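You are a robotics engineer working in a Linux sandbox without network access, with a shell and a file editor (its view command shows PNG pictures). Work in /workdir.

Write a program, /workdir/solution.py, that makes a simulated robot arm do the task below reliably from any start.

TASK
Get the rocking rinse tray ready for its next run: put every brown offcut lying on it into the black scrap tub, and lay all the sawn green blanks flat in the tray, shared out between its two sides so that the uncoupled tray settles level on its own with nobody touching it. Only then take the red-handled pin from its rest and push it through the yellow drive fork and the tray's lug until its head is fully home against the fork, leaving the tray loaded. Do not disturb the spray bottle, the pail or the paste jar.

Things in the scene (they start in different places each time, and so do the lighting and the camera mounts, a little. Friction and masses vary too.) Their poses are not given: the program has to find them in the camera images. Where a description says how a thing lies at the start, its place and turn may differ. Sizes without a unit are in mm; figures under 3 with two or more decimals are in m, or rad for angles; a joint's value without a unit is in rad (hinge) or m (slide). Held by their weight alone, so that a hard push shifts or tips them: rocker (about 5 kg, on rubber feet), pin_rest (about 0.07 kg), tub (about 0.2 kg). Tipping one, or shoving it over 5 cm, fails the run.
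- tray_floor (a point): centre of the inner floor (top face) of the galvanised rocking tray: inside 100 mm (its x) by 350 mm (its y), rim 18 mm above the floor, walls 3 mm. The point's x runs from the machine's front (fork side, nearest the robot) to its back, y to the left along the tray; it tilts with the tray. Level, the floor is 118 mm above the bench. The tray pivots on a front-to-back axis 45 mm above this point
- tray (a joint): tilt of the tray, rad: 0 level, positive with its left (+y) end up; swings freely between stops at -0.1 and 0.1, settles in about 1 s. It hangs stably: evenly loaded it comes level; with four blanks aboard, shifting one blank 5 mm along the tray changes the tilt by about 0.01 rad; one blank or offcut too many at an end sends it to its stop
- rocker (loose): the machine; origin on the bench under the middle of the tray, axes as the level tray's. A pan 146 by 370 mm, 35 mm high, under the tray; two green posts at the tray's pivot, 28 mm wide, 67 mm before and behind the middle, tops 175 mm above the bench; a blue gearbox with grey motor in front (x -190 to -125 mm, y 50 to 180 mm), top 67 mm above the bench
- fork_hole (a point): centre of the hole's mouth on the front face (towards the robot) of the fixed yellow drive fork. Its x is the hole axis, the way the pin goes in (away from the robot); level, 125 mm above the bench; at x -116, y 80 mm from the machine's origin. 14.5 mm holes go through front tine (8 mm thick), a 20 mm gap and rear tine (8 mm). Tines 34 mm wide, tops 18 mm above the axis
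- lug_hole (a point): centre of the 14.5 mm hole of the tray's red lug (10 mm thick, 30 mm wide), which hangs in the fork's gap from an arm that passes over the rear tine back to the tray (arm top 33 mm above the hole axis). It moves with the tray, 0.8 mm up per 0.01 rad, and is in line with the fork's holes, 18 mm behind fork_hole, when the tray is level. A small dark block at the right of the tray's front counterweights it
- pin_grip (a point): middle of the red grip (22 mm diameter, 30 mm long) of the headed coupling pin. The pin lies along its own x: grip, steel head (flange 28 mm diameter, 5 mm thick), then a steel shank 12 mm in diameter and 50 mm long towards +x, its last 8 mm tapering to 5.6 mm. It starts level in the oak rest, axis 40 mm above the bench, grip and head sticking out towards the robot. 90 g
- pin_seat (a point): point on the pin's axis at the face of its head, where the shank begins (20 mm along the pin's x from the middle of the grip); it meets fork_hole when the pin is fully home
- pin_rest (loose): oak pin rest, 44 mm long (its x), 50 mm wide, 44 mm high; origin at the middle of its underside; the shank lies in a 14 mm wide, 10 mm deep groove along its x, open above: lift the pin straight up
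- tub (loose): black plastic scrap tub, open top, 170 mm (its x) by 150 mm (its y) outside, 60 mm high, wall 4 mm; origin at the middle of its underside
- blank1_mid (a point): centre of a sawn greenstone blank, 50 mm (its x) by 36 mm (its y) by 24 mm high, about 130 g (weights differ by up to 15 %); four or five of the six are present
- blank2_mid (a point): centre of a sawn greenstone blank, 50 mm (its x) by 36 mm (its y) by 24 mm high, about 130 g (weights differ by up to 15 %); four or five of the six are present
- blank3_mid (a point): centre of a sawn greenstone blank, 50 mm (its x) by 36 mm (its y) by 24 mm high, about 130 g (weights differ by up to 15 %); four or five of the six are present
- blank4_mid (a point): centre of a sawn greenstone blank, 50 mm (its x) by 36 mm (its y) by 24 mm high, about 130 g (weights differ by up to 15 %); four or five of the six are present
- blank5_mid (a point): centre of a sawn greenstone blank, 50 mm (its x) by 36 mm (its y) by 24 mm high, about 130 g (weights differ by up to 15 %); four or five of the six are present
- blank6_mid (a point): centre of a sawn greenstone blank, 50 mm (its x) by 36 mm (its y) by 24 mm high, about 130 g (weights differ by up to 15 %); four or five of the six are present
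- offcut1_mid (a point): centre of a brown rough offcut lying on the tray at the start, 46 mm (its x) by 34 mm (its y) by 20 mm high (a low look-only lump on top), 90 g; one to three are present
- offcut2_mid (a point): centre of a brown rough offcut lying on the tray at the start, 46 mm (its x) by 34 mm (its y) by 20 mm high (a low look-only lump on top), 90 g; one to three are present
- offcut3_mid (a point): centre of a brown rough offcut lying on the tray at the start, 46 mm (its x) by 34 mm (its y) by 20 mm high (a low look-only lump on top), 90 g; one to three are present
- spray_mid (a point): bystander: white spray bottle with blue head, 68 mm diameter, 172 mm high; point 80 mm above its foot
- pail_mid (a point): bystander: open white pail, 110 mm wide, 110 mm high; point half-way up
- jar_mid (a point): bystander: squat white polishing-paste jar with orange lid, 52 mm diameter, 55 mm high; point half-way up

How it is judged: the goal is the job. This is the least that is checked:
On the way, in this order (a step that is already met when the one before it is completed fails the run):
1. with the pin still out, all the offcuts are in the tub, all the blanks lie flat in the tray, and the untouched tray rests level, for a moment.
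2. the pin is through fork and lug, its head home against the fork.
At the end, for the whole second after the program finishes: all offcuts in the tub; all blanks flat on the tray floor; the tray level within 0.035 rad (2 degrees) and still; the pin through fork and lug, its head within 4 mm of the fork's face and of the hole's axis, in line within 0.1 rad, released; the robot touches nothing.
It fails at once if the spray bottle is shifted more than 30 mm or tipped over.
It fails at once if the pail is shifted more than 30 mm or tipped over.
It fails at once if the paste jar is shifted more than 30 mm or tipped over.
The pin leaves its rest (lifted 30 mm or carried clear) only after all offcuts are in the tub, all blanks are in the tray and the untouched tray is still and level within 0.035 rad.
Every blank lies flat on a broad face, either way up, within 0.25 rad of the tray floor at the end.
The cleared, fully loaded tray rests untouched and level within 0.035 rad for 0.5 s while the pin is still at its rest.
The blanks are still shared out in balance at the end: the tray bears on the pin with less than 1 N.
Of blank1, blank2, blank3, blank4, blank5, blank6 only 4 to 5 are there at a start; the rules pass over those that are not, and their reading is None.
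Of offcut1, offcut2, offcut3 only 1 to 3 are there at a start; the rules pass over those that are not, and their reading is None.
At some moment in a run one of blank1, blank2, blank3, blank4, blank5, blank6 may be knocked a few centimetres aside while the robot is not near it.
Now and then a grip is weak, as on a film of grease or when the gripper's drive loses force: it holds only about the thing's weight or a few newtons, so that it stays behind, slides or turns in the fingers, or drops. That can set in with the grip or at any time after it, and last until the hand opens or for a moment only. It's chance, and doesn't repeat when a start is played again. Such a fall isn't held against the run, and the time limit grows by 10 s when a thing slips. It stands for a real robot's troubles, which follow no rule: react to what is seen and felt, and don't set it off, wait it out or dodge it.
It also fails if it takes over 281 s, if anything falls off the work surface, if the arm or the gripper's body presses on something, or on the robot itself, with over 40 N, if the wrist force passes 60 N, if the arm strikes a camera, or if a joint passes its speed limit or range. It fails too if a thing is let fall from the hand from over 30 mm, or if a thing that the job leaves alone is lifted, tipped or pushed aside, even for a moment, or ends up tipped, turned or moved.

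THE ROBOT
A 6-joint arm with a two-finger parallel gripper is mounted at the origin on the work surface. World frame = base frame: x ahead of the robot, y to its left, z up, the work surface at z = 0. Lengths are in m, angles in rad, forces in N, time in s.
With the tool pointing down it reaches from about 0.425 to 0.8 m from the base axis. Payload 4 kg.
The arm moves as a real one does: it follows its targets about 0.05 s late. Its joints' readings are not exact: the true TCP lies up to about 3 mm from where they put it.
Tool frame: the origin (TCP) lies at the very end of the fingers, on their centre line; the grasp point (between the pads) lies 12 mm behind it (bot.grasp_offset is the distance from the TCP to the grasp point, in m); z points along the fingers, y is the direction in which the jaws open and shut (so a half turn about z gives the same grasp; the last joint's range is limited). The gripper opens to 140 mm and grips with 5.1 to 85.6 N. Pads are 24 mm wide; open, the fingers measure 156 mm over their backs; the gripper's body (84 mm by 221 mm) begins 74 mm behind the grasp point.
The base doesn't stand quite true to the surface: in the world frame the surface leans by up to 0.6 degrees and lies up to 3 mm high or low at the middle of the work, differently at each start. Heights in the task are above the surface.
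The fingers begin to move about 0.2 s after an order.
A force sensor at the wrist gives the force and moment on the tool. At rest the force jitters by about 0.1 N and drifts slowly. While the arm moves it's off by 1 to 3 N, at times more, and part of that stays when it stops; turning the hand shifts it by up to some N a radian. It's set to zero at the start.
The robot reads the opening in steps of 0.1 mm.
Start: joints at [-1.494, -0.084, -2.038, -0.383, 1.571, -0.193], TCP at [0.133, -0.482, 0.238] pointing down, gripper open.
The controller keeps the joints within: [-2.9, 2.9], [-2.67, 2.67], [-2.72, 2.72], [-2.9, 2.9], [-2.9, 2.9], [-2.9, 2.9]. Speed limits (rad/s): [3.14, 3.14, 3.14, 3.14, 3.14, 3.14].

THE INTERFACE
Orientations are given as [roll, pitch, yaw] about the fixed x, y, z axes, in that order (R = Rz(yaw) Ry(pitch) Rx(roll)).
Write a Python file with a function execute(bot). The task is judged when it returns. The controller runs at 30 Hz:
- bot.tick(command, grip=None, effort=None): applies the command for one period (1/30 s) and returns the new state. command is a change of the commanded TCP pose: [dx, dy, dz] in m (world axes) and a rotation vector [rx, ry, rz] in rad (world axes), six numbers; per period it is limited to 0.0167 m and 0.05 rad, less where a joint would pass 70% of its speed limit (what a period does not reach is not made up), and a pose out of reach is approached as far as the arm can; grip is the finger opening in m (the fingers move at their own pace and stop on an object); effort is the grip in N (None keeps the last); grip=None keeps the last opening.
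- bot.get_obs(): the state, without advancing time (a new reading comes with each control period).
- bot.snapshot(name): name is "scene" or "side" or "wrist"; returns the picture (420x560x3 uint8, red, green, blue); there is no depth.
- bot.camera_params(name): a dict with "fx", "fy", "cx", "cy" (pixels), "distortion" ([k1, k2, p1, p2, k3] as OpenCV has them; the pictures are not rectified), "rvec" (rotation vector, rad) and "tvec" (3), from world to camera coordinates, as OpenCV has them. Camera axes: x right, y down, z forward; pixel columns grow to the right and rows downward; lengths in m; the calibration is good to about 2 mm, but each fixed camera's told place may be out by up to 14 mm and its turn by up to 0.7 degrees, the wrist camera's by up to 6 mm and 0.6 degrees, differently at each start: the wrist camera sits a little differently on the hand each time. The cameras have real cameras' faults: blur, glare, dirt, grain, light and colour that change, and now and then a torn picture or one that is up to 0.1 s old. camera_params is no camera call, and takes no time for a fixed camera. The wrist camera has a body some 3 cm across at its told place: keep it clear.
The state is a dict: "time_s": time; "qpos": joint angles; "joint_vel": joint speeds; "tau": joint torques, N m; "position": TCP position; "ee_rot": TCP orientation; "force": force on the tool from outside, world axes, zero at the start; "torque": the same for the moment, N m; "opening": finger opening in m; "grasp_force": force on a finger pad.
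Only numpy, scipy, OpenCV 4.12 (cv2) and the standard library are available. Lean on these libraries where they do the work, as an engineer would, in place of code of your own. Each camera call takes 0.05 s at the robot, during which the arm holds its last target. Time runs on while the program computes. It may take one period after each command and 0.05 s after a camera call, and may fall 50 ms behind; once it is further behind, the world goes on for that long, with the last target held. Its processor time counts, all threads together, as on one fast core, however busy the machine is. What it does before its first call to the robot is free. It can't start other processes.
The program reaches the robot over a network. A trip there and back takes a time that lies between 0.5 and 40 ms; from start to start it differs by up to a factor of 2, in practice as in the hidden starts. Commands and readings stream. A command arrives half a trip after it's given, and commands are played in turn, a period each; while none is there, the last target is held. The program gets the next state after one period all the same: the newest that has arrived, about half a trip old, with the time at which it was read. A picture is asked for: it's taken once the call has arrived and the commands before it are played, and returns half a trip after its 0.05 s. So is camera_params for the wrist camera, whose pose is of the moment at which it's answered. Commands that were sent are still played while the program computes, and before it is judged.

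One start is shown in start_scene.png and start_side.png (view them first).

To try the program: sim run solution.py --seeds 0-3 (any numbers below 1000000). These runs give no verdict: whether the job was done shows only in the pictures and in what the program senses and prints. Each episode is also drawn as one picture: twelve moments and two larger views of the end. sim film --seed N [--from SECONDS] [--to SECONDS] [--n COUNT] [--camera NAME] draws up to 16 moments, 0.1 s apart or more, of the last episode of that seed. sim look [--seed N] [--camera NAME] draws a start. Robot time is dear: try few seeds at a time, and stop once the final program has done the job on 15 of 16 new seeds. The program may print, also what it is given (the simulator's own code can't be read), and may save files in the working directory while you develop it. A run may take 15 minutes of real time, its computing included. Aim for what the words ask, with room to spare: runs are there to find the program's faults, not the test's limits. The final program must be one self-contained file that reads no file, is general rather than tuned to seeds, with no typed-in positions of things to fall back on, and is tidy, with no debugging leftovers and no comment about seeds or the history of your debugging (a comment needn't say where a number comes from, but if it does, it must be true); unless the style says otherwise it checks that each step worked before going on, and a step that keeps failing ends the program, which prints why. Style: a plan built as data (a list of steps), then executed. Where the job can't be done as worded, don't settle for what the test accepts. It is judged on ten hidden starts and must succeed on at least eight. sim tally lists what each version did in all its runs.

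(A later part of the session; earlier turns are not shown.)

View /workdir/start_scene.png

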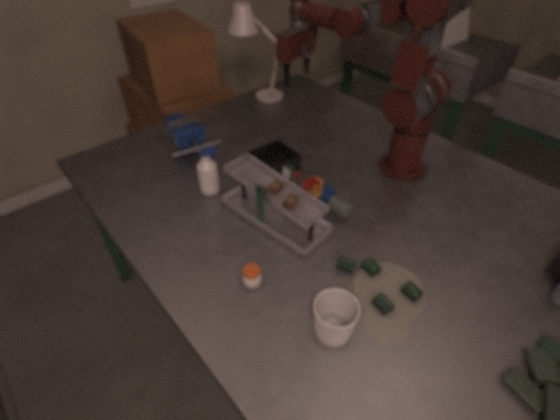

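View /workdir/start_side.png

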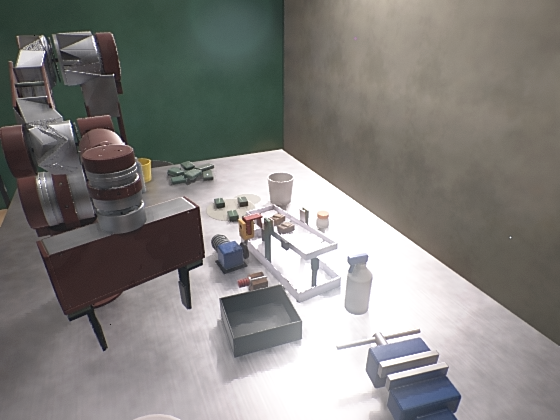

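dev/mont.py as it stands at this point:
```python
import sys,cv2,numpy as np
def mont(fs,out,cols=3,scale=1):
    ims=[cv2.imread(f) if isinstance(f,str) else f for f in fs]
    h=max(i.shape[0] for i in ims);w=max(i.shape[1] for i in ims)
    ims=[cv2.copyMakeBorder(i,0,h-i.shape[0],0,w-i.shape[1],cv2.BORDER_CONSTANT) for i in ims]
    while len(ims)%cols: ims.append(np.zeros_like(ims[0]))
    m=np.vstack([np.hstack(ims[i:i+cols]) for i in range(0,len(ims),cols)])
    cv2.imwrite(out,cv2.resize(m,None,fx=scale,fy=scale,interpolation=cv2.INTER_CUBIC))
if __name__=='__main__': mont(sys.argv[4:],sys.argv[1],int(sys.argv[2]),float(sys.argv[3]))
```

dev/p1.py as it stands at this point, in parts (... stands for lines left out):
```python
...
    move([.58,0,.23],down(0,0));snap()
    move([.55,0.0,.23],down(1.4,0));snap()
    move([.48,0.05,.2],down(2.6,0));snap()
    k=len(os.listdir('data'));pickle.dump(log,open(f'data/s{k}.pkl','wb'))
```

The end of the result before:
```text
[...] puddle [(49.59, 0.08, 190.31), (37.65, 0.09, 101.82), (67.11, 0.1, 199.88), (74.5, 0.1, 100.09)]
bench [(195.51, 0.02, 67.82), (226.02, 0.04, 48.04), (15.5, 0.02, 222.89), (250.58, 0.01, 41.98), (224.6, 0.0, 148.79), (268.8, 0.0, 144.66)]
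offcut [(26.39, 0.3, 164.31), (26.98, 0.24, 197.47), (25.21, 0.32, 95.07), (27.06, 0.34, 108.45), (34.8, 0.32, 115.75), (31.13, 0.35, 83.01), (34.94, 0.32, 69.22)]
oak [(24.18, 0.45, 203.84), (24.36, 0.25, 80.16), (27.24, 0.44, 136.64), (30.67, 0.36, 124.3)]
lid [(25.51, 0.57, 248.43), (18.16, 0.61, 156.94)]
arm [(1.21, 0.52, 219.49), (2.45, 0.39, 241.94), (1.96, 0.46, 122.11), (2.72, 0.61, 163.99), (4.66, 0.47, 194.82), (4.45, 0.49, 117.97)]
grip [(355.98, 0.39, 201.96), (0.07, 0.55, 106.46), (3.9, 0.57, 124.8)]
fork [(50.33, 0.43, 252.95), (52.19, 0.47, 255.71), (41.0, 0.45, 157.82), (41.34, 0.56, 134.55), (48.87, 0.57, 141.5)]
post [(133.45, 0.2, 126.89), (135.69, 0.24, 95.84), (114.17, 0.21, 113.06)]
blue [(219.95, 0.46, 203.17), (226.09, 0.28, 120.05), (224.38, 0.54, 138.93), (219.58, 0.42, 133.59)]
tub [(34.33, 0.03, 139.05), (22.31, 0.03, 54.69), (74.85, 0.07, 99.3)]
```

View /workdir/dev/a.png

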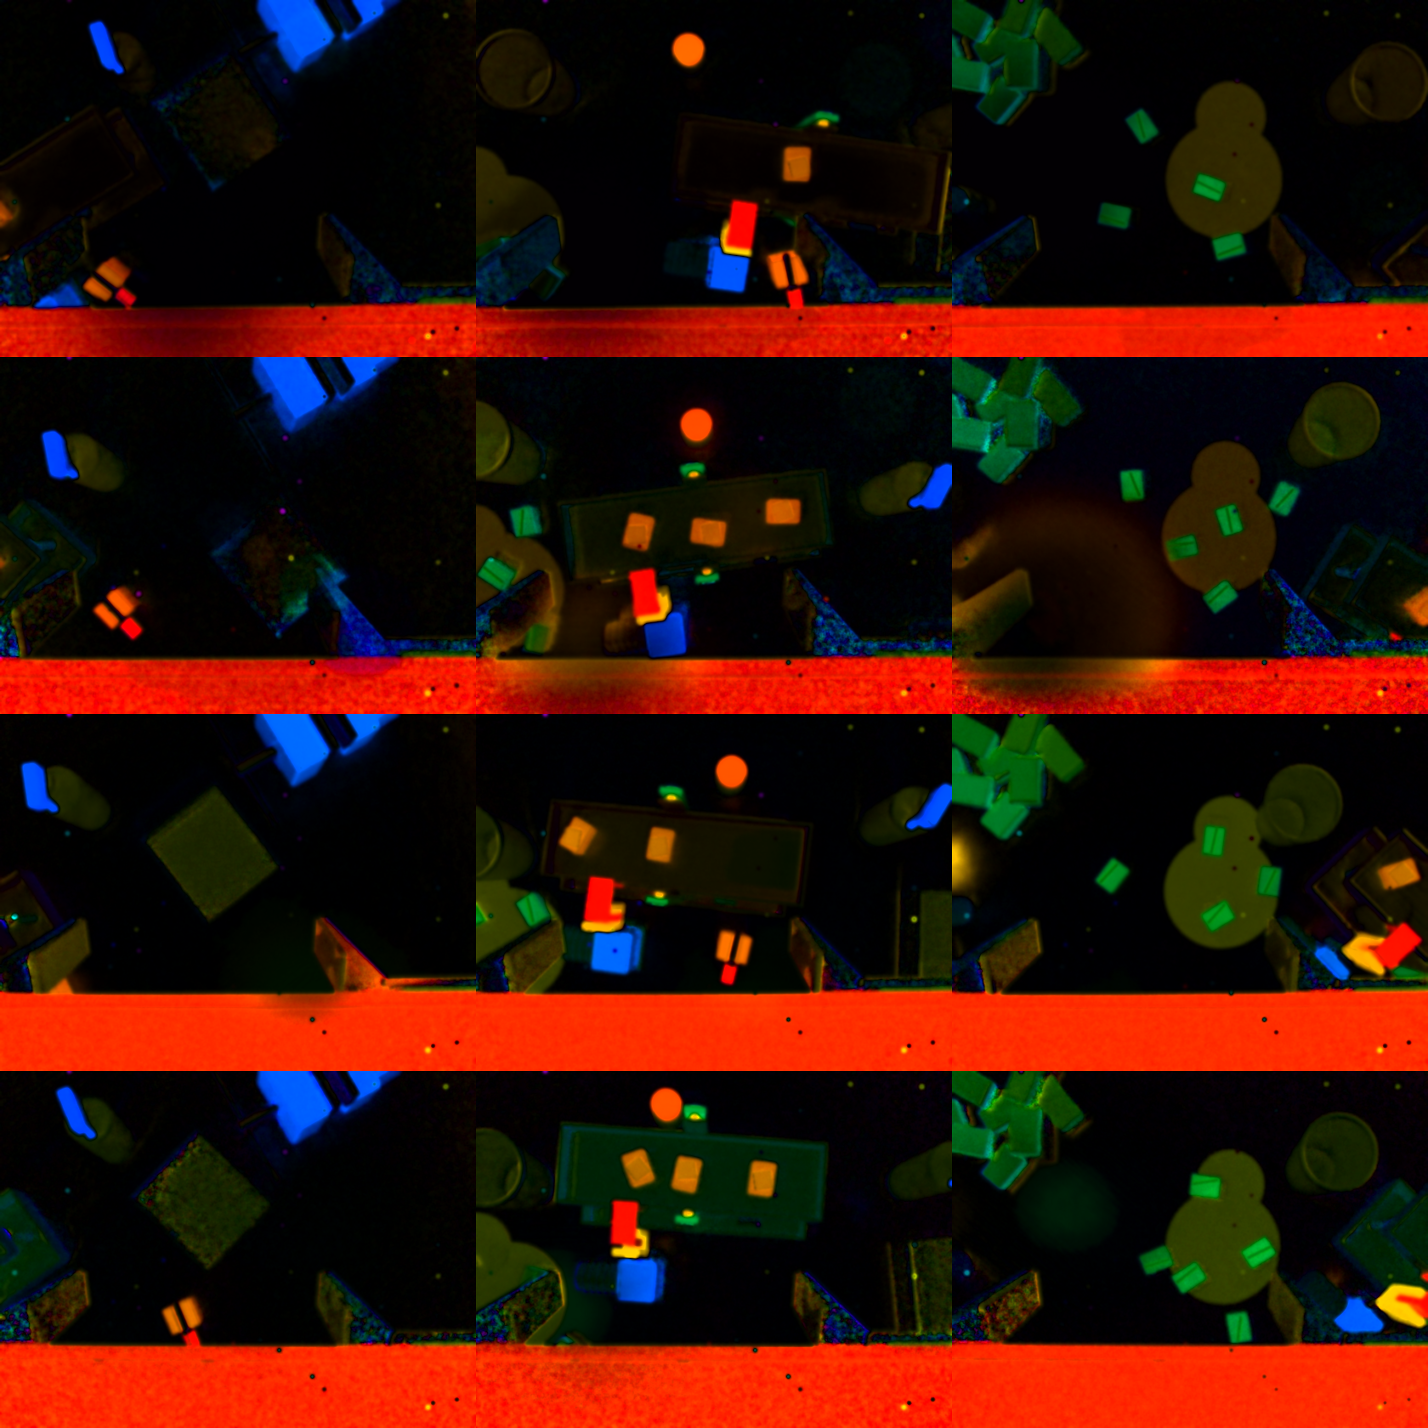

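```bash
cd /workdir; mkdir -p src; cat > src/a_model.py <<'E'
"""Clear the rocking rinse tray, load it in balance, and couple it to its drive with the pin.

Everything is found with the wrist camera: colour gives a first guess, and the edges of a solid
model fitted to the pictures give the pose. The camera's mount is calibrated on the machine itself.
The job is the list PLAN at the end of this file; execute() works through it.
"""
from collections import namedtuple
from itertools import product

import cv2
import numpy as np
from numpy.linalg import inv, norm
from scipy.cluster.vq import kmeans2
from scipy.optimize import least_squares
from scipy.spatial import ConvexHull
from scipy.spatial.transform import Rotation

MM = 1e-3
X, Y, Z, ROLL, PITCH, YAW = range(6)


class Setback(Exception):
    """A step went wrong in a way that another try may put right."""


# ---------------------------------------------------------------- geometry

def frame(x=0.0, y=0.0, z=0.0, roll=0.0, pitch=0.0, yaw=0.0):
    pose = np.eye(4)
    pose[:3, :3] = Rotation.from_euler("xyz", [roll, pitch, yaw]).as_matrix()
    pose[:3, 3] = x, y, z
    return pose


def apply(pose, points):
    return np.asarray(points) @ pose[:3, :3].T + pose[:3, 3]


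def origin(pose):
    return pose[:3, 3]


def heading(vector):
    return np.arctan2(vector[1], vector[0])


def raised(pose, height):
    return frame(z=height) @ pose


class Solid:
    """A convex part, with its edges cut into short pieces that can be looked for in a picture."""

    def __init__(self, corners, colour=None, piece=9 * MM):
        self.corners, self.colour = np.asarray(corners), colour
        hull = ConvexHull(self.corners)
        self.planes = np.unique(hull.equations.round(7), axis=0)
        pieces = []
        for face, neighbours in enumerate(hull.neighbors):
            for k, other in enumerate(neighbours):
                left, right = hull.equations[[face, other], :3]
                if face < other and left @ right < 0.999:
                    start, end = self.corners[np.delete(hull.simplices[face], k)]
                    count = max(1, round(norm(end - start) / piece))
                    step = (end - start) / count
                    pieces += [(start + (i + 0.5) * step, step, left, right) for i in range(count)]
        self.middles, self.spans, self.left, self.right = map(np.array, zip(*pieces))

    def outline(self, eye):
        """Which pieces lie on the silhouette (for a rim: on its top), seen from eye."""
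        if self.colour == "rim":
            return self.middles[:, Z] > self.corners[:, Z].max() - 1e-6
        sight = eye - self.middles
        return ((sight * self.left).sum(1) > 0) != ((sight * self.right).sum(1) > 0)

    def hides(self, points, eye):
        """Which of the points lie inside or behind this solid, seen from eye."""
        outside = points @ self.planes[:, :3].T + self.planes[:, 3]
        rate = (eye - points) @ self.planes[:, :3].T + 1e-12
        crossing = -outside / rate
        enter = np.where(rate < 0, crossing, 0).max(1).clip(0)
        return enter < np.where(rate > 0, crossing, 1).min(1)


def box(xs, ys, zs, colour=None, piece=9 * MM):
    """A box from its extents in mm."""
    return Solid(np.array(list(product(xs, ys, zs))) * MM, colour, piece)


def rod(sections, colour=None):
    """A round part along x from its (x, radius) sections in mm."""
    turns = np.linspace(0, 2 * np.pi, 16, endpoint=False)
    return Solid(np.array([(x, r * np.cos(a), r * np.sin(a)) for x, r in sections for a in turns]) * MM, colour)


def slab(length, width, height, colour):
    return box((-length / 2, length / 2), (-width / 2, width / 2), (-height / 2, height / 2), colour, 7 * MM)


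# ---------------------------------------------------------------- the things

FLOOR_HEIGHT, PIVOT_HEIGHT, TILT_STOP = 118 * MM, 163 * MM, 0.1
TRAY_HALF = np.array([50, 175]) * MM
TUB_HALF, TUB_HEIGHT, TUB_FLOOR = np.array([85, 75]) * MM, 60 * MM, 4 * MM
PAIL_RADIUS, PAIL_HEIGHT = 55 * MM, 110 * MM
SPRAY_RADIUS, SPRAY_HEIGHT = 34 * MM, 172 * MM
JAR_RADIUS, JAR_HEIGHT = 26 * MM, 55 * MM
FORK_HOLE = frame(-116 * MM, 80 * MM, 125 * MM)
PIN_SEAT, PIN_TIP, PIN_REST_HEIGHT = 20 * MM, 70 * MM, 40 * MM

MACHINE = [
    box((-116, -108), (63, 97), (95, 143), "yellow"),
    box((-88, -80), (63, 97), (95, 143), "yellow"),
    box((-72, -62), (-14, 14), (35, 175), "green"),
    box((62, 72), (-14, 14), (35, 175), "green"),
    box((-73, 73), (-185, 185), (0, 35)),
    box((-190, -125), (50, 180), (0, 67)),
]
TRAY = [  # about the middle of its floor
    box((-51.5, 51.5), (-176.5, 176.5), (-3, 18), "rim", 14 * MM),
    box((-103, -50), (65, 95), (34, 40), "red"),
    box((-103, -93), (65, 95), (-8, 34)),
    box((-55, -50), (65, 95), (0, 34)),
    box((-54, -50), (-15, 15), (0, 55)),
    box((50, 54), (-15, 15), (0, 55)),
]
PIN = [  # about the middle of its grip
    rod([(-15, 11), (15, 11)], "red"),
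    rod([(15.1, 14), (20, 14)], "steel"),
    rod([(20.1, 6), (62, 6), (70, 2.8)], "steel"),
]
PIN_REST = [box((-22, 22), (-25, 25), (0, 44), "brown", 6 * MM)]
POSTURES = {  # lying flat, on a long side, on end
    "blank": [slab(50, 36, 24, "green"), slab(50, 24, 36, "green"), slab(36, 24, 50, "green")],
    "offcut": [slab(46, 34, 20, "brown"), slab(46, 20, 34, "brown"), slab(34, 20, 46, "brown")],
}
HUES = {"red": (1, 14), "brown": (28, 17), "yellow": (50, 16), "green": (138, 45), "blue": (222, 25)}


def tray_pose(machine, tilt):
    return machine @ frame(z=PIVOT_HEIGHT, roll=tilt) @ frame(z=FLOOR_HEIGHT - PIVOT_HEIGHT)


def hand_boxes(opening):
    """The two fingers, the body and the camera as (low corner, high corner) in the tool frame."""
    gap = opening / 2 / MM
    return np.array([
        [(-12, gap, -86), (12, gap + 8, 0)],
        [(-12, -gap - 8, -86), (12, -gap, 0)],
        [(-42, -111, -300), (42, 111, -86)],
        [(58, 3, -205), (98, 43, -160)],
    ]) * MM


E
cat > src/b_vision.py <<'E'
# ---------------------------------------------------------------- pictures

class Camera:
    """The wrist camera: its lens, and its mount on the tool as far as that is known."""

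    CLEAR_ROWS = 305  # the gripper's body can cover the picture below this row

    def __init__(self, params, tool):
        self.matrix = np.array([[params["fx"], 0, params["cx"]], [0, params["fy"], params["cy"]], [0, 0, 1]])
        self.maps = cv2.initUndistortRectifyMap(
            self.matrix, np.asarray(params["distortion"]), None, self.matrix, (560, 420), cv2.CV_32FC1)
        from_world = frame(*params["tvec"])
        from_world[:3, :3] = Rotation.from_rotvec(np.array(params["rvec"])).as_matrix()
        self.mount = inv(from_world @ tool)

    def pixels(self, points):
        scaled = points @ self.matrix.T
        return scaled[..., :2] / scaled[..., 2:].clip(1e-3)


class View:
    """A rectified, white-balanced wrist picture and the tool pose it was taken from."""

    def __init__(self, camera, picture, tool, opening):
        self.camera, self.tool, self.opening = camera, tool, opening
        rgb = cv2.remap(picture.astype(np.float32), *camera.maps, cv2.INTER_LINEAR, borderMode=cv2.BORDER_REPLICATE)
        sample = rgb[:camera.CLEAR_ROWS:5, ::5].reshape(-1, 3)
        sample = np.vstack([sample[(sample.max(1) < 240) & (sample.min(1) > 15)], np.ones(3, np.float32)])
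        self.rgb = cv2.GaussianBlur(rgb, (0, 0), 0.7) / np.median(sample / sample.mean(1, keepdims=True), axis=0)
        self.hsv = cv2.cvtColor(self.rgb + 4, cv2.COLOR_RGB2HSV)
        self.brightness = np.log(cv2.cvtColor(self.rgb, cv2.COLOR_RGB2GRAY) + 10)
        self.clear = np.zeros(rgb.shape[:2], np.float32)
        self.clear[2:camera.CLEAR_ROWS, 2:-2] = 1
        for low, high in hand_boxes(opening)[:2]:
            corners = list(product(*zip(low - 5 * MM, high + 5 * MM)))
            cv2.fillConvexPoly(self.clear, self.silhouette(apply(tool, corners)), 0)
        self.tints = {}

    @property
    def pose(self):
        return self.tool @ self.camera.mount

    def project(self, points):
        return self.camera.pixels(apply(inv(self.pose), points))

    def silhouette(self, corners):
        return cv2.convexHull(self.project(corners).round().astype(np.int32))

    def on_plane(self, pixels, plane):
        """The world points where the pixels' rays meet the xy plane of the given frame."""
        pixels = np.asarray(pixels, float)
        local = inv(plane) @ self.pose
        rays = np.insert(pixels, 2, 1.0, axis=-1) @ (local[:3, :3] @ inv(self.camera.matrix)).T
        return apply(plane, origin(local) - rays * local[Z, 3] / rays[..., 2:])

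    def sees(self, points):
        return bool(sample_at(self.clear, self.project(np.atleast_2d(points))[None]).min() > 0.5)

    def tint(self, colour):
        """Saturation where the hue is that of the colour, fading to nothing where it is not."""
        if colour not in self.tints:
            middle, spread = HUES[colour]
            off = np.abs(self.hsv[..., 0] - middle)
            off = np.minimum(off, 360 - off)
            self.tints[colour] = self.hsv[..., 1] * np.clip(2.5 - 2 * off / spread, 0, 1) * self.clear
        return self.tints[colour]

    def ridges(self):
        """Thin bright lines, such as rims, from 0 to 1."""
        peaks = cv2.morphologyEx(self.brightness, cv2.MORPH_TOPHAT, np.ones((7, 7), np.uint8))
        return np.clip(peaks / 0.15, 0, 1) * self.clear

    def patches(self, colour, least_tint, least_pixels):
        """The pixels of each connected patch of a colour, largest first."""
        mask = (cv2.blur(self.tint(colour), (3, 3)) > least_tint).astype(np.uint8)
        mask = cv2.morphologyEx(mask, cv2.MORPH_CLOSE, np.ones((3, 3), np.uint8))
        count, labels, stats, _ = cv2.connectedComponentsWithStats(mask)
        large = [i for i in range(1, count) if stats[i, cv2.CC_STAT_AREA] >= least_pixels]
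        return sorted((np.argwhere(labels == i)[:, ::-1] for i in large), key=len, reverse=True)

    def footprint(self, pixels, plane):
        """The least rectangle round a patch on a plane: its pose (x the long way), length and width."""
        flat = apply(inv(plane), self.on_plane(pixels, plane))[:, :2]
        middle, sides, angle = cv2.minAreaRect(flat.astype(np.float32))
        turn = np.radians(angle) + (np.pi / 2 if sides[0] < sides[1] else 0)
        return plane @ frame(*middle, yaw=turn), max(sides), min(sides)


def sample_at(image, pixels):
    return cv2.remap(image, pixels.astype(np.float32), None, cv2.INTER_LINEAR)


# ---------------------------------------------------------------- fitting models to pictures

Match = namedtuple("Match", "view body points pixels normals")
Fit = namedtuple("Fit", "values support")


def find_edges(view, middles, spans, normals, colour, reach):
    """Search across each edge piece for the real edge; gives its offset in pixels and whether it was found."""
    offsets = np.arange(-reach - 3, reach + 3.1, 0.5)
    along = np.linspace(-0.4, 0.4, 5)
    grid = (middles[:, None, None] + along[:, None, None] * spans[:, None, None]
            + offsets[:, None] * normals[:, None, None]).reshape(-1, len(offsets), 2)

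    def profile(image):
        values = sample_at(image, grid)
        return values.reshape(len(middles), len(along), *values.shape[1:]).mean(1)

    def fall(values, width):
        return np.roll(values, width, 1) - np.roll(values, -width, 1)

    if colour == "rim":
        level = profile(view.brightness)
        level = (np.roll(level, 2, 1) + level + np.roll(level, -2, 1)) / 3
        before, after = level - np.roll(level, 6, 1), level - np.roll(level, -6, 1)
        strength = before + after
        score = np.minimum(before, after) / 0.025
    elif colour in HUES:
        strength = norm(fall(profile(view.rgb), 1), axis=2)
        tint_fall = fall(profile(view.tint(colour)), 4)
        best_nearby = (strength * (tint_fall > 0.04)).max(1, keepdims=True) + 1e-6
        score = tint_fall / 0.04 * np.sqrt(np.minimum(strength / best_nearby, 1))
    else:
        rise = -fall(profile(np.exp(view.brightness)), 1)
        strength = rise if colour == "black" else np.abs(rise)
        score = strength / np.exp(profile(view.brightness)) / 0.04
    peaks = (strength >= np.roll(strength, 1, 1)) & (strength > np.roll(strength, -1, 1))
    peaks &= (np.abs(offsets) <= reach) & (score > 1)
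    if colour != "black":
        peaks &= profile(view.clear).min(1, keepdims=True) > 0.99
    best = (peaks * score * np.exp(-0.5 * (offsets / reach) ** 2)).argmax(1)
    rows = np.arange(len(best))
    left, top, right = (strength[rows, (best + k) % len(offsets)] for k in (-1, 0, 1))
    return offsets[best] + 0.25 * (right - left) / (2 * top - left - right + 1e-9), peaks[rows, best]


def match_edges(view, camera_pose, bodies, reach):
    """Pair the visible edge pieces of bodies [(solids, pose)] with edges in the picture."""
    matches, sought = [], 0
    to_camera = [inv(camera_pose) @ pose for _, pose in bodies]
    from_camera = [inv(pose) for pose in to_camera]
    parts = [(body, solid) for body, (solids, _) in enumerate(bodies) for solid in solids]
    for body, solid in parts:
        if solid.colour is None:
            continue
        shown = solid.outline(origin(from_camera[body]))
        ahead = apply(to_camera[body], solid.middles)
        for other_body, other in parts:
            if other is not solid:
                back = from_camera[other_body]
                shown[shown] = ~other.hides(apply(back, ahead[shown]), origin(back))
        if not shown.any():
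            continue
        points = solid.middles[shown]
        middles = view.camera.pixels(ahead[shown])
        spans = view.camera.pixels(apply(to_camera[body], points + solid.spans[shown])) - middles
        centre = view.camera.pixels(apply(to_camera[body], solid.corners.mean(0)))
        normals = spans[:, ::-1] * (1, -1) / (norm(spans, axis=1, keepdims=True) + 1e-9)
        normals *= np.sign(((middles - centre) * normals).sum(1, keepdims=True))
        offsets, found = find_edges(view, middles, spans, normals, solid.colour, reach)
        long_enough = norm(spans, axis=1) > 2.5
        found &= long_enough
        sought += long_enough.sum()
        pixels = middles + offsets[:, None] * normals
        matches.append(Match(view, body, points[found], pixels[found], normals[found]))
    return matches, sought


def fit_edges(views, bodies_at, spreads, reaches=(6, 3, 2), mount_at=None, fixed_errors=None):
    """Find the parameters for which the model's edges lie on the pictures' edges.

    bodies_at(values) gives the model as [(solids, pose)], and spreads says how far each parameter is
    likely to be from zero. The support of the fit is the share of its edge pieces that were found.
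    """
    spreads = np.asarray(spreads, float)
    mount_at = mount_at or (lambda values: views[0].camera.mount)

    def errors(values):
        poses, unmount = [pose for _, pose in bodies_at(values)], inv(mount_at(values))
        found = [((m.view.camera.pixels(apply(unmount @ to_tool[m.view] @ poses[m.body], m.points)) - m.pixels)
                  * m.normals).sum(1) for m in matches]
        return np.concatenate([np.zeros(0), *found])

    def residuals(scaled):
        edges = errors(scaled * spreads)
        edges = edges / (1 + (edges / (0.3 * reach)) ** 2) ** 0.35
        return np.concatenate([edges, scaled, fixed_errors(scaled * spreads) if fixed_errors else []])

    to_tool = {view: inv(view.tool) for view in views}
    values = np.zeros(len(spreads))
    for reach in reaches:
        matches, sought = [], 0
        for view in views:
            found, count = match_edges(view, view.tool @ mount_at(values), bodies_at(values), reach)
            matches += found
            sought += count
        values = least_squares(residuals, values / spreads, max_nfev=6, ftol=1e-3).x * spreads
    return Fit(values, (np.abs(errors(values)) < 1.0).sum() / max(sought, 1))


def fit_pose(views, solids, guess, spreads, reaches=(6, 3, 2), around=()):
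    """Refine the pose of one body along the axes in spreads {axis: spread}; gives pose and support."""
    def pose_at(values):
        change = np.zeros(6)
        change[list(spreads)] = values
        return guess @ frame(*change)

    fit = fit_edges(views, lambda values: [(solids, pose_at(values)), *around], list(spreads.values()), reaches)
    return pose_at(fit.values), fit.support


def machine_bodies(machine, tilt):
    return [(MACHINE, machine), (TRAY, tray_pose(machine, tilt))]


# ---------------------------------------------------------------- finding things

def find_machine(view):
    """The machine's pose, the tray's tilt and the support for them, starting from the lug's red arm."""
    rim, arm = TRAY[:2]
    arm_top = np.append(arm.corners.mean(0)[:2], arm.corners[:, Z].max())
    rim_points = rim.middles[rim.outline(None)]
    post_tops = [np.append(post.corners.mean(0)[:2], post.corners[:, Z].max()) for post in MACHINE[2:4]]
    ridges, green = (cv2.GaussianBlur(image, (0, 0), 2.5) for image in (view.ridges(), view.tint("green")))

    def likeness(guess):
        machine, tilt = guess
        on_rim = sample_at(ridges, view.project(apply(tray_pose(machine, tilt), rim_points))[None])
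        return on_rim.mean() + 2 * sample_at(green, view.project(apply(machine, post_tops))[None]).mean()

    guesses = []
    for patch in view.patches("red", 0.2, 500)[:2]:
        for tilt in (-TILT_STOP, 0, TILT_STOP):
            lever = apply(tray_pose(frame(), tilt), arm_top)
            seen = origin(view.footprint(patch, frame(z=lever[Z]))[0])
            for yaw in heading(seen) + np.arange(-0.9, 0.9, 0.025):
                guesses.append((frame(*seen, yaw=yaw) @ frame(*-lever), tilt))
    if not guesses:
        return None, 0.0, 0.0
    machine, tilt = max(guesses, key=likeness)
    fit = fit_edges([view], lambda v: machine_bodies(machine @ frame(*v[:3], yaw=v[3]), tilt + v[4]),
                    [8 * MM, 8 * MM, 4 * MM, 0.05, 0.05], (9, 6, 3, 2))
    return machine @ frame(*fit.values[:3], yaw=fit.values[3]), tilt + fit.values[4], fit.support


def fingertip_errors(views):
    """How far the open fingers' tips are from where a given camera mount would show them, as a function."""
    camera, gap = views[0].camera, views[0].opening / 2
    tips = np.array([(x * MM, side * gap, 0) for side in (-1, 1) for x in (-3, 0, 3)])
    middles = camera.pixels(apply(inv(camera.mount), tips))
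    spans = camera.pixels(apply(inv(camera.mount), tips + (3 * MM, 0, 0))) - middles
    normals = spans[:, ::-1] * (1, -1) / norm(spans, axis=1, keepdims=True)
    normals *= np.sign(((middles.mean(0) - middles) * normals).sum(1, keepdims=True))
    offsets, found = zip(*(find_edges(view, middles, spans, normals, "black", 8) for view in views))
    offsets = np.ma.median(np.ma.array(offsets, mask=~np.array(found)), axis=0)
    pixels = middles + offsets.filled(0)[:, None] * normals
    weights = 2.0 * np.any(found, axis=0)
    return lambda mount: weights * ((camera.pixels(apply(inv(mount), tips)) - pixels) * normals).sum(1)


def fit_mount(views, machine, tilt):
    """Calibrate the camera's mount on views of the machine; gives machine pose, tilt and support."""
    camera = views[0].camera
    spreads = [6 * MM] * 3 + [0.006, 0.006, 0.03, 0.03] + [4 * MM] * 3 + [0.007] * 3
    for reaches, use_fingers in (((12, 7, 4), False), ((3, 2), True)):
        tips = fingertip_errors(views) if use_fingers else (lambda mount: [])

        def mount_at(values):
            return camera.mount @ frame(*values[7:])

        fit = fit_edges(views, lambda v: machine_bodies(machine @ frame(*v[:6]), tilt + v[6]),
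                        spreads, reaches, mount_at, lambda v: tips(mount_at(v)))
        machine, tilt, camera.mount = machine @ frame(*fit.values[:6]), tilt + fit.values[6], mount_at(fit.values)
    return machine, tilt, fit.support


def plan_view(view, image, plane, cell):
    """An image of the view redrawn as a map of a plane; also gives the world point of each cell."""
    middle = apply(inv(plane), view.on_plane((280, 150), plane))
    steps = np.arange(-0.4, 0.4, cell)
    points = apply(plane, middle + np.stack(np.meshgrid(steps, steps, 0), -1)[:, :, 0])
    return sample_at(image, view.project(points)), points


def find_tub(view, bench):
    """The tub's pose and a score, from its rim: a rectangle that is dark inside along all four sides."""
    cell, size = 3 * MM, 85
    layers, points = plan_view(view, np.dstack([view.brightness, view.clear]), raised(bench, TUB_HEIGHT), cell)
    usable = cv2.erode(layers[..., 1], np.ones((3, 3), np.uint8))
    slope = np.dstack(np.gradient(cv2.GaussianBlur(layers[..., 0], (0, 0), 1.0))[::-1])
    slope *= (usable / (norm(slope, axis=2) + 0.05))[..., None]
    best = (None, 0.0)
    for yaw in np.arange(0, np.pi, np.pi / 36):
        turn = frame(yaw=yaw)[:2, :2]
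        template = np.zeros((size, size, 2), np.float32)
        for normal, along in product(np.array([(1, 0), (-1, 0), (0, 1), (0, -1)]), np.linspace(-0.95, 0.95, 25)):
            column, row = (turn @ ((normal + along * normal[::-1]) * TUB_HALF) / cell).round().astype(int) + size // 2
            template[row, column] = turn @ normal / 100
        _, score, _, (column, row) = cv2.minMaxLoc(cv2.matchTemplate(slope, template, cv2.TM_CCORR))
        if score > best[1]:
            best = (raised(frame(*points[row + size // 2, column + size // 2], yaw=yaw), -TUB_HEIGHT), score)
    return best


def find_pail(view, bench):
    """The middle of the pail's rim and a score: the rim is a thin bright ring."""
    cell, size = 2 * MM, 71
    ridges, points = plan_view(view, view.ridges(), raised(bench, PAIL_HEIGHT), cell)
    off = np.abs(np.hypot(*(np.indices((size, size)) - size // 2)) * cell - (PAIL_RADIUS - cell))
    ring, beside = off < cell, (off > 3 * cell) & (off < 6 * cell)
    template = (ring / ring.sum() - beside / beside.sum()).astype(np.float32)
    _, score, _, (column, row) = cv2.minMaxLoc(cv2.filter2D(ridges, -1, template))
    return points[row, column], score


class Block(namedtuple("Block", "pose solid score")):
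    """A blank or an offcut; the pose is that of its middle, with z up from what it rests on."""

    @property
    def size(self):
        return np.ptp(self.solid.corners, axis=0)

    @property
    def flat(self):
        return self.size.argmin() == Z


def block_patches(view, colour):
    """Patches of a colour, each cut out halfway between its own tint and that of its surroundings."""
    tint = cv2.morphologyEx(cv2.blur(view.tint(colour), (3, 3)), cv2.MORPH_CLOSE, np.ones((3, 3), np.uint8))
    cores = cv2.erode(cv2.blur(tint, (7, 7)), np.ones((5, 5), np.uint8))
    taken = np.zeros(tint.shape, bool)
    for _ in range(20):
        _, peak, _, (column, row) = cv2.minMaxLoc(cores)
        if peak < 0.085:
            return
        ground = np.percentile(tint[max(row - 50, 0):row + 50:2, max(column - 50, 0):column + 50:2], 30)
        labels = cv2.connectedComponents((tint > min((peak + ground) / 2, 0.99 * tint[row, column])).astype(np.uint8))[1]
        patch = labels == labels[row, column]
        cores[cv2.dilate(patch.astype(np.uint8), np.ones((7, 7), np.uint8)) > 0] = 0
        if peak - ground > 0.06 and not taken[patch].any():
            yield patch
        taken |= patch


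def fit_block(view, kind, patch, pixels, support, turns):
    """The posture and pose on a supporting plane that best explain some pixels of a patch."""
    best = None
    for solid, turn in product(POSTURES[kind], turns):
        half_height = solid.corners[:, Z].max()
        guess = view.footprint(pixels, support @ frame(z=half_height))[0] @ frame(yaw=turn)
        pose, _ = fit_pose([view], [solid], guess, {X: 8 * MM, Y: 8 * MM, YAW: 0.4})
        drawn = cv2.fillConvexPoly(np.zeros(patch.shape, np.uint8), view.silhouette(apply(pose, solid.corners)), 1) > 0
        filled = (drawn & patch).sum() / max((drawn & (view.clear > 0)).sum(), 1)
        score = filled * drawn[pixels[:, 1], pixels[:, 0]].mean()
        if best is None or score > best.score + 0.02:
            best = Block(pose, solid, score)
        if best.score > 0.87:
            break
    return best


def find_blocks(view, kind, support_at):
    """The blanks or offcuts in a view; support_at(view, pixel) gives the plane one would rest on, or None."""
    blocks = []
    for patch in block_patches(view, POSTURES[kind][0].colour):
        pixels = np.argwhere(patch)[:, ::-1]
        support = support_at(view, pixels.mean(0))
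        if support is None:
            continue
        pose, length, width = view.footprint(pixels, support @ frame(z=12 * MM))
        share = len(pixels) / cv2.contourArea(view.silhouette(apply(pose, POSTURES[kind][0].corners)))
        if not 0.4 < share < 5.5 or width < 18 * MM:
            continue
        if share < 1.5:
            blocks.append(fit_block(view, kind, patch, pixels, support, (0, np.pi / 2)))
            continue
        count = round(share)
        starts = view.project(apply(pose, [(length * ((i + 0.5) / count - 0.5), 0, 0) for i in range(count)]))
        labels = kmeans2(pixels.astype(float), starts, minit="matrix")[1]
        blocks += [fit_block(view, kind, patch, pixels[labels == i], support, np.arange(4) * np.pi / 4)
                   for i in np.unique(labels)]
    return [block for block in blocks if block.score > 0.68]


E
cat > dev/lib.py <<'E'
import pickle,sys,time,glob
sys.path.insert(0,'/workdir/dev')
from mont import mont
for f in sorted(glob.glob('/workdir/src/*.py')): exec(compile(open(f).read(),f,'exec'))
np.set_printoptions(precision=4,suppress=True,linewidth=160)
cv2.setNumThreads(1)
def p6(T): return np.r_[T[:3,3],Rotation.from_matrix(T[:3,:3]).as_euler('xyz')]
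def draw(v,bodies,s=2,match=True):
    im=cv2.resize((255*(v.rgb.clip(0,255)/255)**.7).astype('uint8')[...,::-1],None,fx=s,fy=s,interpolation=cv2.INTER_CUBIC)
    P=lambda p:tuple((((p+.5)*s-.5)*16).round().astype(int).clip(-1e6,1e6).astype(int).tolist())
    for solids,pose in bodies:
        for so in solids:
            sh=so.outline(origin(inv(pose)@v.pose))
            for m,d in zip(so.middles[sh],so.spans[sh]):
                a,b=v.project(apply(pose,[m-d*.3,m+d*.3]));cv2.line(im,P(a),P(b),(255,255,0) if so.colour else (255,0,0),1,cv2.LINE_AA,4)
    if match:
        for m in match_edges(v,v.pose,bodies,2)[0]:
            for p in m.pixels: cv2.circle(im,P(p),20,(255,0,255),-1,cv2.LINE_AA,4)
    return im
def toolof(o): return frame(*o['position'],*o['ee_rot'])
E
cat > dev/t1.py <<'E'
exec(open('/workdir/dev/lib.py').read())
out=[];o2=[]
for k in range(4):
    L=pickle.load(open(f'data/s{k}.pkl','rb'))
    cam=Camera(L[4]['cam'],toolof(L[4]['obs']));m0=cam.mount.copy()
    t=time.process_time();V=[View(cam,e['img'],toolof(e['obs']),e['obs']['opening']) for e in L[3:]];t1=time.process_time()
    M,tilt,s=find_machine(V[1]);t2=time.process_time();print(k,p6(M),tilt,s)
    M,tilt,s=fit_mount([V[1]]+V[3:],M,tilt);t3=time.process_time();print('  ',p6(M),tilt,s,'mount',origin(cam.mount)-origin(m0),p6(inv(m0)@cam.mount)[3:],fingertip_errors(V)(cam.mount)/2)
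    out+=[draw(v,machine_bodies(M,tilt))[:640] for v in V[3:5]]
    t4=time.process_time()
    print('   tub',[(p6(a)[[0,1,5]],round(b,2)) for a,b in (find_tub(v,frame()) for v in V[:3])]);t5=time.process_time()
    print('   pail',[find_pail(v,frame()) for v in V[:3]]);t6=time.process_time()
    B=find_blocks(V[2],'blank',lambda v,p:frame());O=find_blocks(V[1],'offcut',lambda v,p:tray_pose(M,tilt));t7=time.process_time()
    for b in B+O: print('   ',p6(b.pose),b.size,round(b.score,2))
    o2+=[draw(V[2],[([b.solid],b.pose) for b in B])[:640],draw(V[1],[([b.solid],b.pose) for b in O])[:640]]
    print('   times',np.array([t1-t,t2-t1,t3-t2,t5-t4,t6-t5,t7-t6]))
mont(out,'dev/a.png',2,.85);mont(o2,'dev/b.png',2,.7)
E
OPENBLAS_NUM_THREADS=1 python3 dev/t1.py
```

View /workdir/dev/a.png

```text
0 [ 0.6139 -0.1487  0.0016  0.      0.     -0.1431] -0.00711158647965286 0.5636363636363636
   [ 0.6173 -0.1484  0.0002  0.0033  0.0034 -0.1528] -0.004056698210763713 0.22784810126582278 mount [ 0.0045 -0.0014  0.0042] [-0.0014  0.004   0.0077] [ 0.1277  0.1658  0.0681  0.0194  0.0258 -0.0953]
   tub [(array([ 0.5382, -0.4534,  3.0543]), 0.79), (array([ 0.6383, -0.0536,  1.3963]), 0.29), (array([0.4677, 0.6967, 2.7925]), 0.29)]
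   pail [(array([ 0.5204, -0.5731,  0.11  ]), 0.17765362560749054), (array([0.7644, 0.2526, 0.11  ]), 0.6519598960876465), (array([0.7635, 0.2499, 0.11  ]), 0.577755868434906)]
    [0.4918 0.3435 0.012  0.     0.     1.9125] [0.05  0.036 0.024] 0.86
    [0.438  0.2535 0.012  0.     0.     2.5202] [0.05  0.036 0.024] 0.81
    [0.4992 0.4923 0.012  0.     0.     1.2599] [0.05  0.036 0.024] 0.79
    [0.3829 0.7585 0.025  0.     0.     1.1343] [0.036 0.024 0.05 ] 0.7
    [0.3555 0.4325 0.012  0.     0.     2.0509] [0.05  0.036 0.024] 0.75
    [ 0.7772  0.0076  0.1406  0.0035 -0.0001  1.6714] [0.034 0.02  0.046] 0.81
    [ 0.6303 -0.1334  0.1281 -0.0004  0.0035 -0.0454] [0.046 0.034 0.02 ] 0.81
   times [0.1419 0.1028 0.3616 0.8174 0.1087 0.5281]
1 [ 0.6243 -0.0105  0.0015  0.      0.      0.137 ] 0.05200295730903051 0.5806451612903226
   [ 0.629  -0.0169 -0.0003 -0.0067  0.0032  0.135 ] 0.06476758382469945 0.35918367346938773 mount [0.0042 0.0045 0.0028] [0.0005 0.0015 0.0017] [-0.0304 -0.0749 -0.0305  0.0359  0.309   0.1535]
   tub [(array([ 0.3795, -0.4422,  0.    ]), 0.47), (array([0.5768, 0.0191, 1.6581]), 0.25), (array([0.4683, 0.6923, 2.7925]), 0.31)]
   pail [(array([ 0.5642, -0.6086,  0.11  ]), 0.1423700898885727), (array([0.7504, 0.3103, 0.11  ]), 0.29088521003723145), (array([0.7497, 0.3111, 0.11  ]), 0.669756293296814)]
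    [0.3842 0.7747 0.012  0.     0.     2.4502] [0.05  0.036 0.024] 0.75
    [0.4923 0.4998 0.012  0.     0.     0.7892] [0.05  0.036 0.024] 0.78
    [0.5539 0.3354 0.012  0.     0.     1.0411] [0.05  0.036 0.024] 0.81
    [0.443  0.2655 0.012  0.     0.     2.9174] [0.05  0.036 0.024] 0.79
    [0.6352 0.2902 0.025  0.     0.     0.2246] [0.036 0.024 0.05 ] 0.88
    [0.4637 0.3679 0.012  0.     0.     2.54  ] [0.05  0.036 0.024] 0.74
    [ 0.76   -0.0096  0.1396 -0.0072  0.0577 -1.505 ] [0.034 0.02  0.046] 0.84
    [ 0.6475 -0.1269  0.1211  0.0122 -0.0569  1.5495] [0.046 0.034 0.02 ] 0.83
    [ 0.6209  0.067   0.1325 -0.0544 -0.0206  2.9699] [0.046 0.034 0.02 ] 0.82
    [ 0.6194 -0.0249  0.1272  0.0185 -0.0552  1.4383] [0.046 0.034 0.02 ] 0.91
   times [0.1033 0.0839 0.2938 0.7483 0.0707 0.8599]
2 [ 0.6658  0.0333 -0.0001  0.      0.     -0.124 ] -0.11866405747234446 0.5803571428571429
   [ 0.6636  0.0309  0.0021 -0.0082  0.016  -0.1323] -0.10649560521205514 0.27647058823529413 mount [-0.0015  0.001  -0.0027] [ 0.0039 -0.0009  0.0073] [-0.0115 -0.1068 -0.1038  0.1128  0.1549  0.1693]
   tub [(array([ 0.5258, -0.424 ,  0.    ]), 0.81), (array([0.5303, 0.0054, 1.3963]), 0.29), (array([0.6781, 0.1557, 1.3963]), 0.35)]
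   pail [(array([ 0.6193, -0.5924,  0.11  ]), 0.1794324517250061), (array([0.6817, 0.3285, 0.11  ]), 0.23990553617477417), (array([0.6815, 0.3272, 0.11  ]), 0.549774169921875)]
    [0.4813 0.3087 0.012  0.     0.     2.8123] [0.05  0.036 0.024] 0.91
    [0.4188 0.4926 0.012  0.     0.     0.1339] [0.05  0.036 0.024] 0.81
    [0.5767 0.3959 0.012  0.     0.     0.5795] [0.05  0.036 0.024] 0.89
    [0.5852 0.2779 0.018  0.     0.     0.5614] [0.05  0.024 0.036] 0.81
    [ 0.7669 -0.0519  0.1492 -0.0478  0.1056  0.8746] [0.034 0.02  0.046] 0.74
    [0.6892 0.1585 0.122  0.1121 0.0292 2.6171] [0.046 0.02  0.034] 0.87
    [0.6763 0.0421 0.1354 0.1158 0.0004 2.8674] [0.046 0.02  0.034] 0.81
   times [0.0596 0.0793 0.302  0.7052 0.0741 0.3203]
3 [ 0.7127  0.0004 -0.0009  0.      0.     -0.0718] 0.019088517827595144 0.7192982456140351
   [ 0.709   0.0018 -0.002   0.0034  0.0037 -0.0724] 0.021209835670333094 0.3035019455252918 mount [-0.0018 -0.0007 -0.0002] [-0.0035 -0.0008  0.0005] [ 0.1298  0.0674  0.0705 -0.1792  0.0575  0.0721]
   tub [(array([ 0.5452, -0.4198,  0.0873]), 0.78), (array([0.6073, 0.0976, 1.4835]), 0.44), (array([0.4666, 0.6918, 2.7925]), 0.33)]
   pail [(array([ 0.518 , -0.5724,  0.11  ]), 0.17120565474033356), (array([0.7221, 0.2986, 0.11  ]), 0.4975576400756836), (array([0.7193, 0.2966, 0.11  ]), 0.6986700296401978)]
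    [0.5769 0.4193 0.012  0.     0.     2.1186] [0.05  0.036 0.024] 0.83
    [0.5495 0.277  0.012  0.     0.     2.8403] [0.05  0.036 0.024] 0.88
    [0.4415 0.3413 0.012  0.     0.     2.847 ] [0.05  0.036 0.024] 0.89
    [ 0.4319  0.2211  0.012   0.      0.     -2.2714] [0.05  0.036 0.024] 0.78
    [0.3821 0.7711 0.012  0.     0.     2.4232] [0.05  0.036 0.024] 0.84
    [0.4286 0.4029 0.012  0.     0.     2.6756] [0.05  0.036 0.024] 0.85
    [ 0.6897  0.0644  0.012   0.      0.     -2.4434] [0.05  0.036 0.024] 0.74
    [0.6789 0.1001 0.012  0.     0.     2.996 ] [0.05  0.036 0.024] 0.83
    [0.7733 0.1536 0.012  0.     0.     3.0566] [0.05  0.036 0.024] 0.75
    [ 0.7966  0.0353  0.1396  0.0005 -0.0249  1.6265] [0.034 0.02  0.046] 0.81
    [ 0.7092  0.0098  0.1262 -0.0242 -0.0059  2.9804] [0.046 0.034 0.02 ] 0.78
    [ 0.7038 -0.0938  0.1236 -0.0243 -0.0053  3.0064] [0.046 0.034 0.02 ] 0.77
    [ 0.7147  0.0763  0.1278  0.0241 -0.0062  0.3279] [0.046 0.034 0.02 ] 0.74
   times [0.0682 0.0836 0.3083 0.697  0.0712 1.5972]
```

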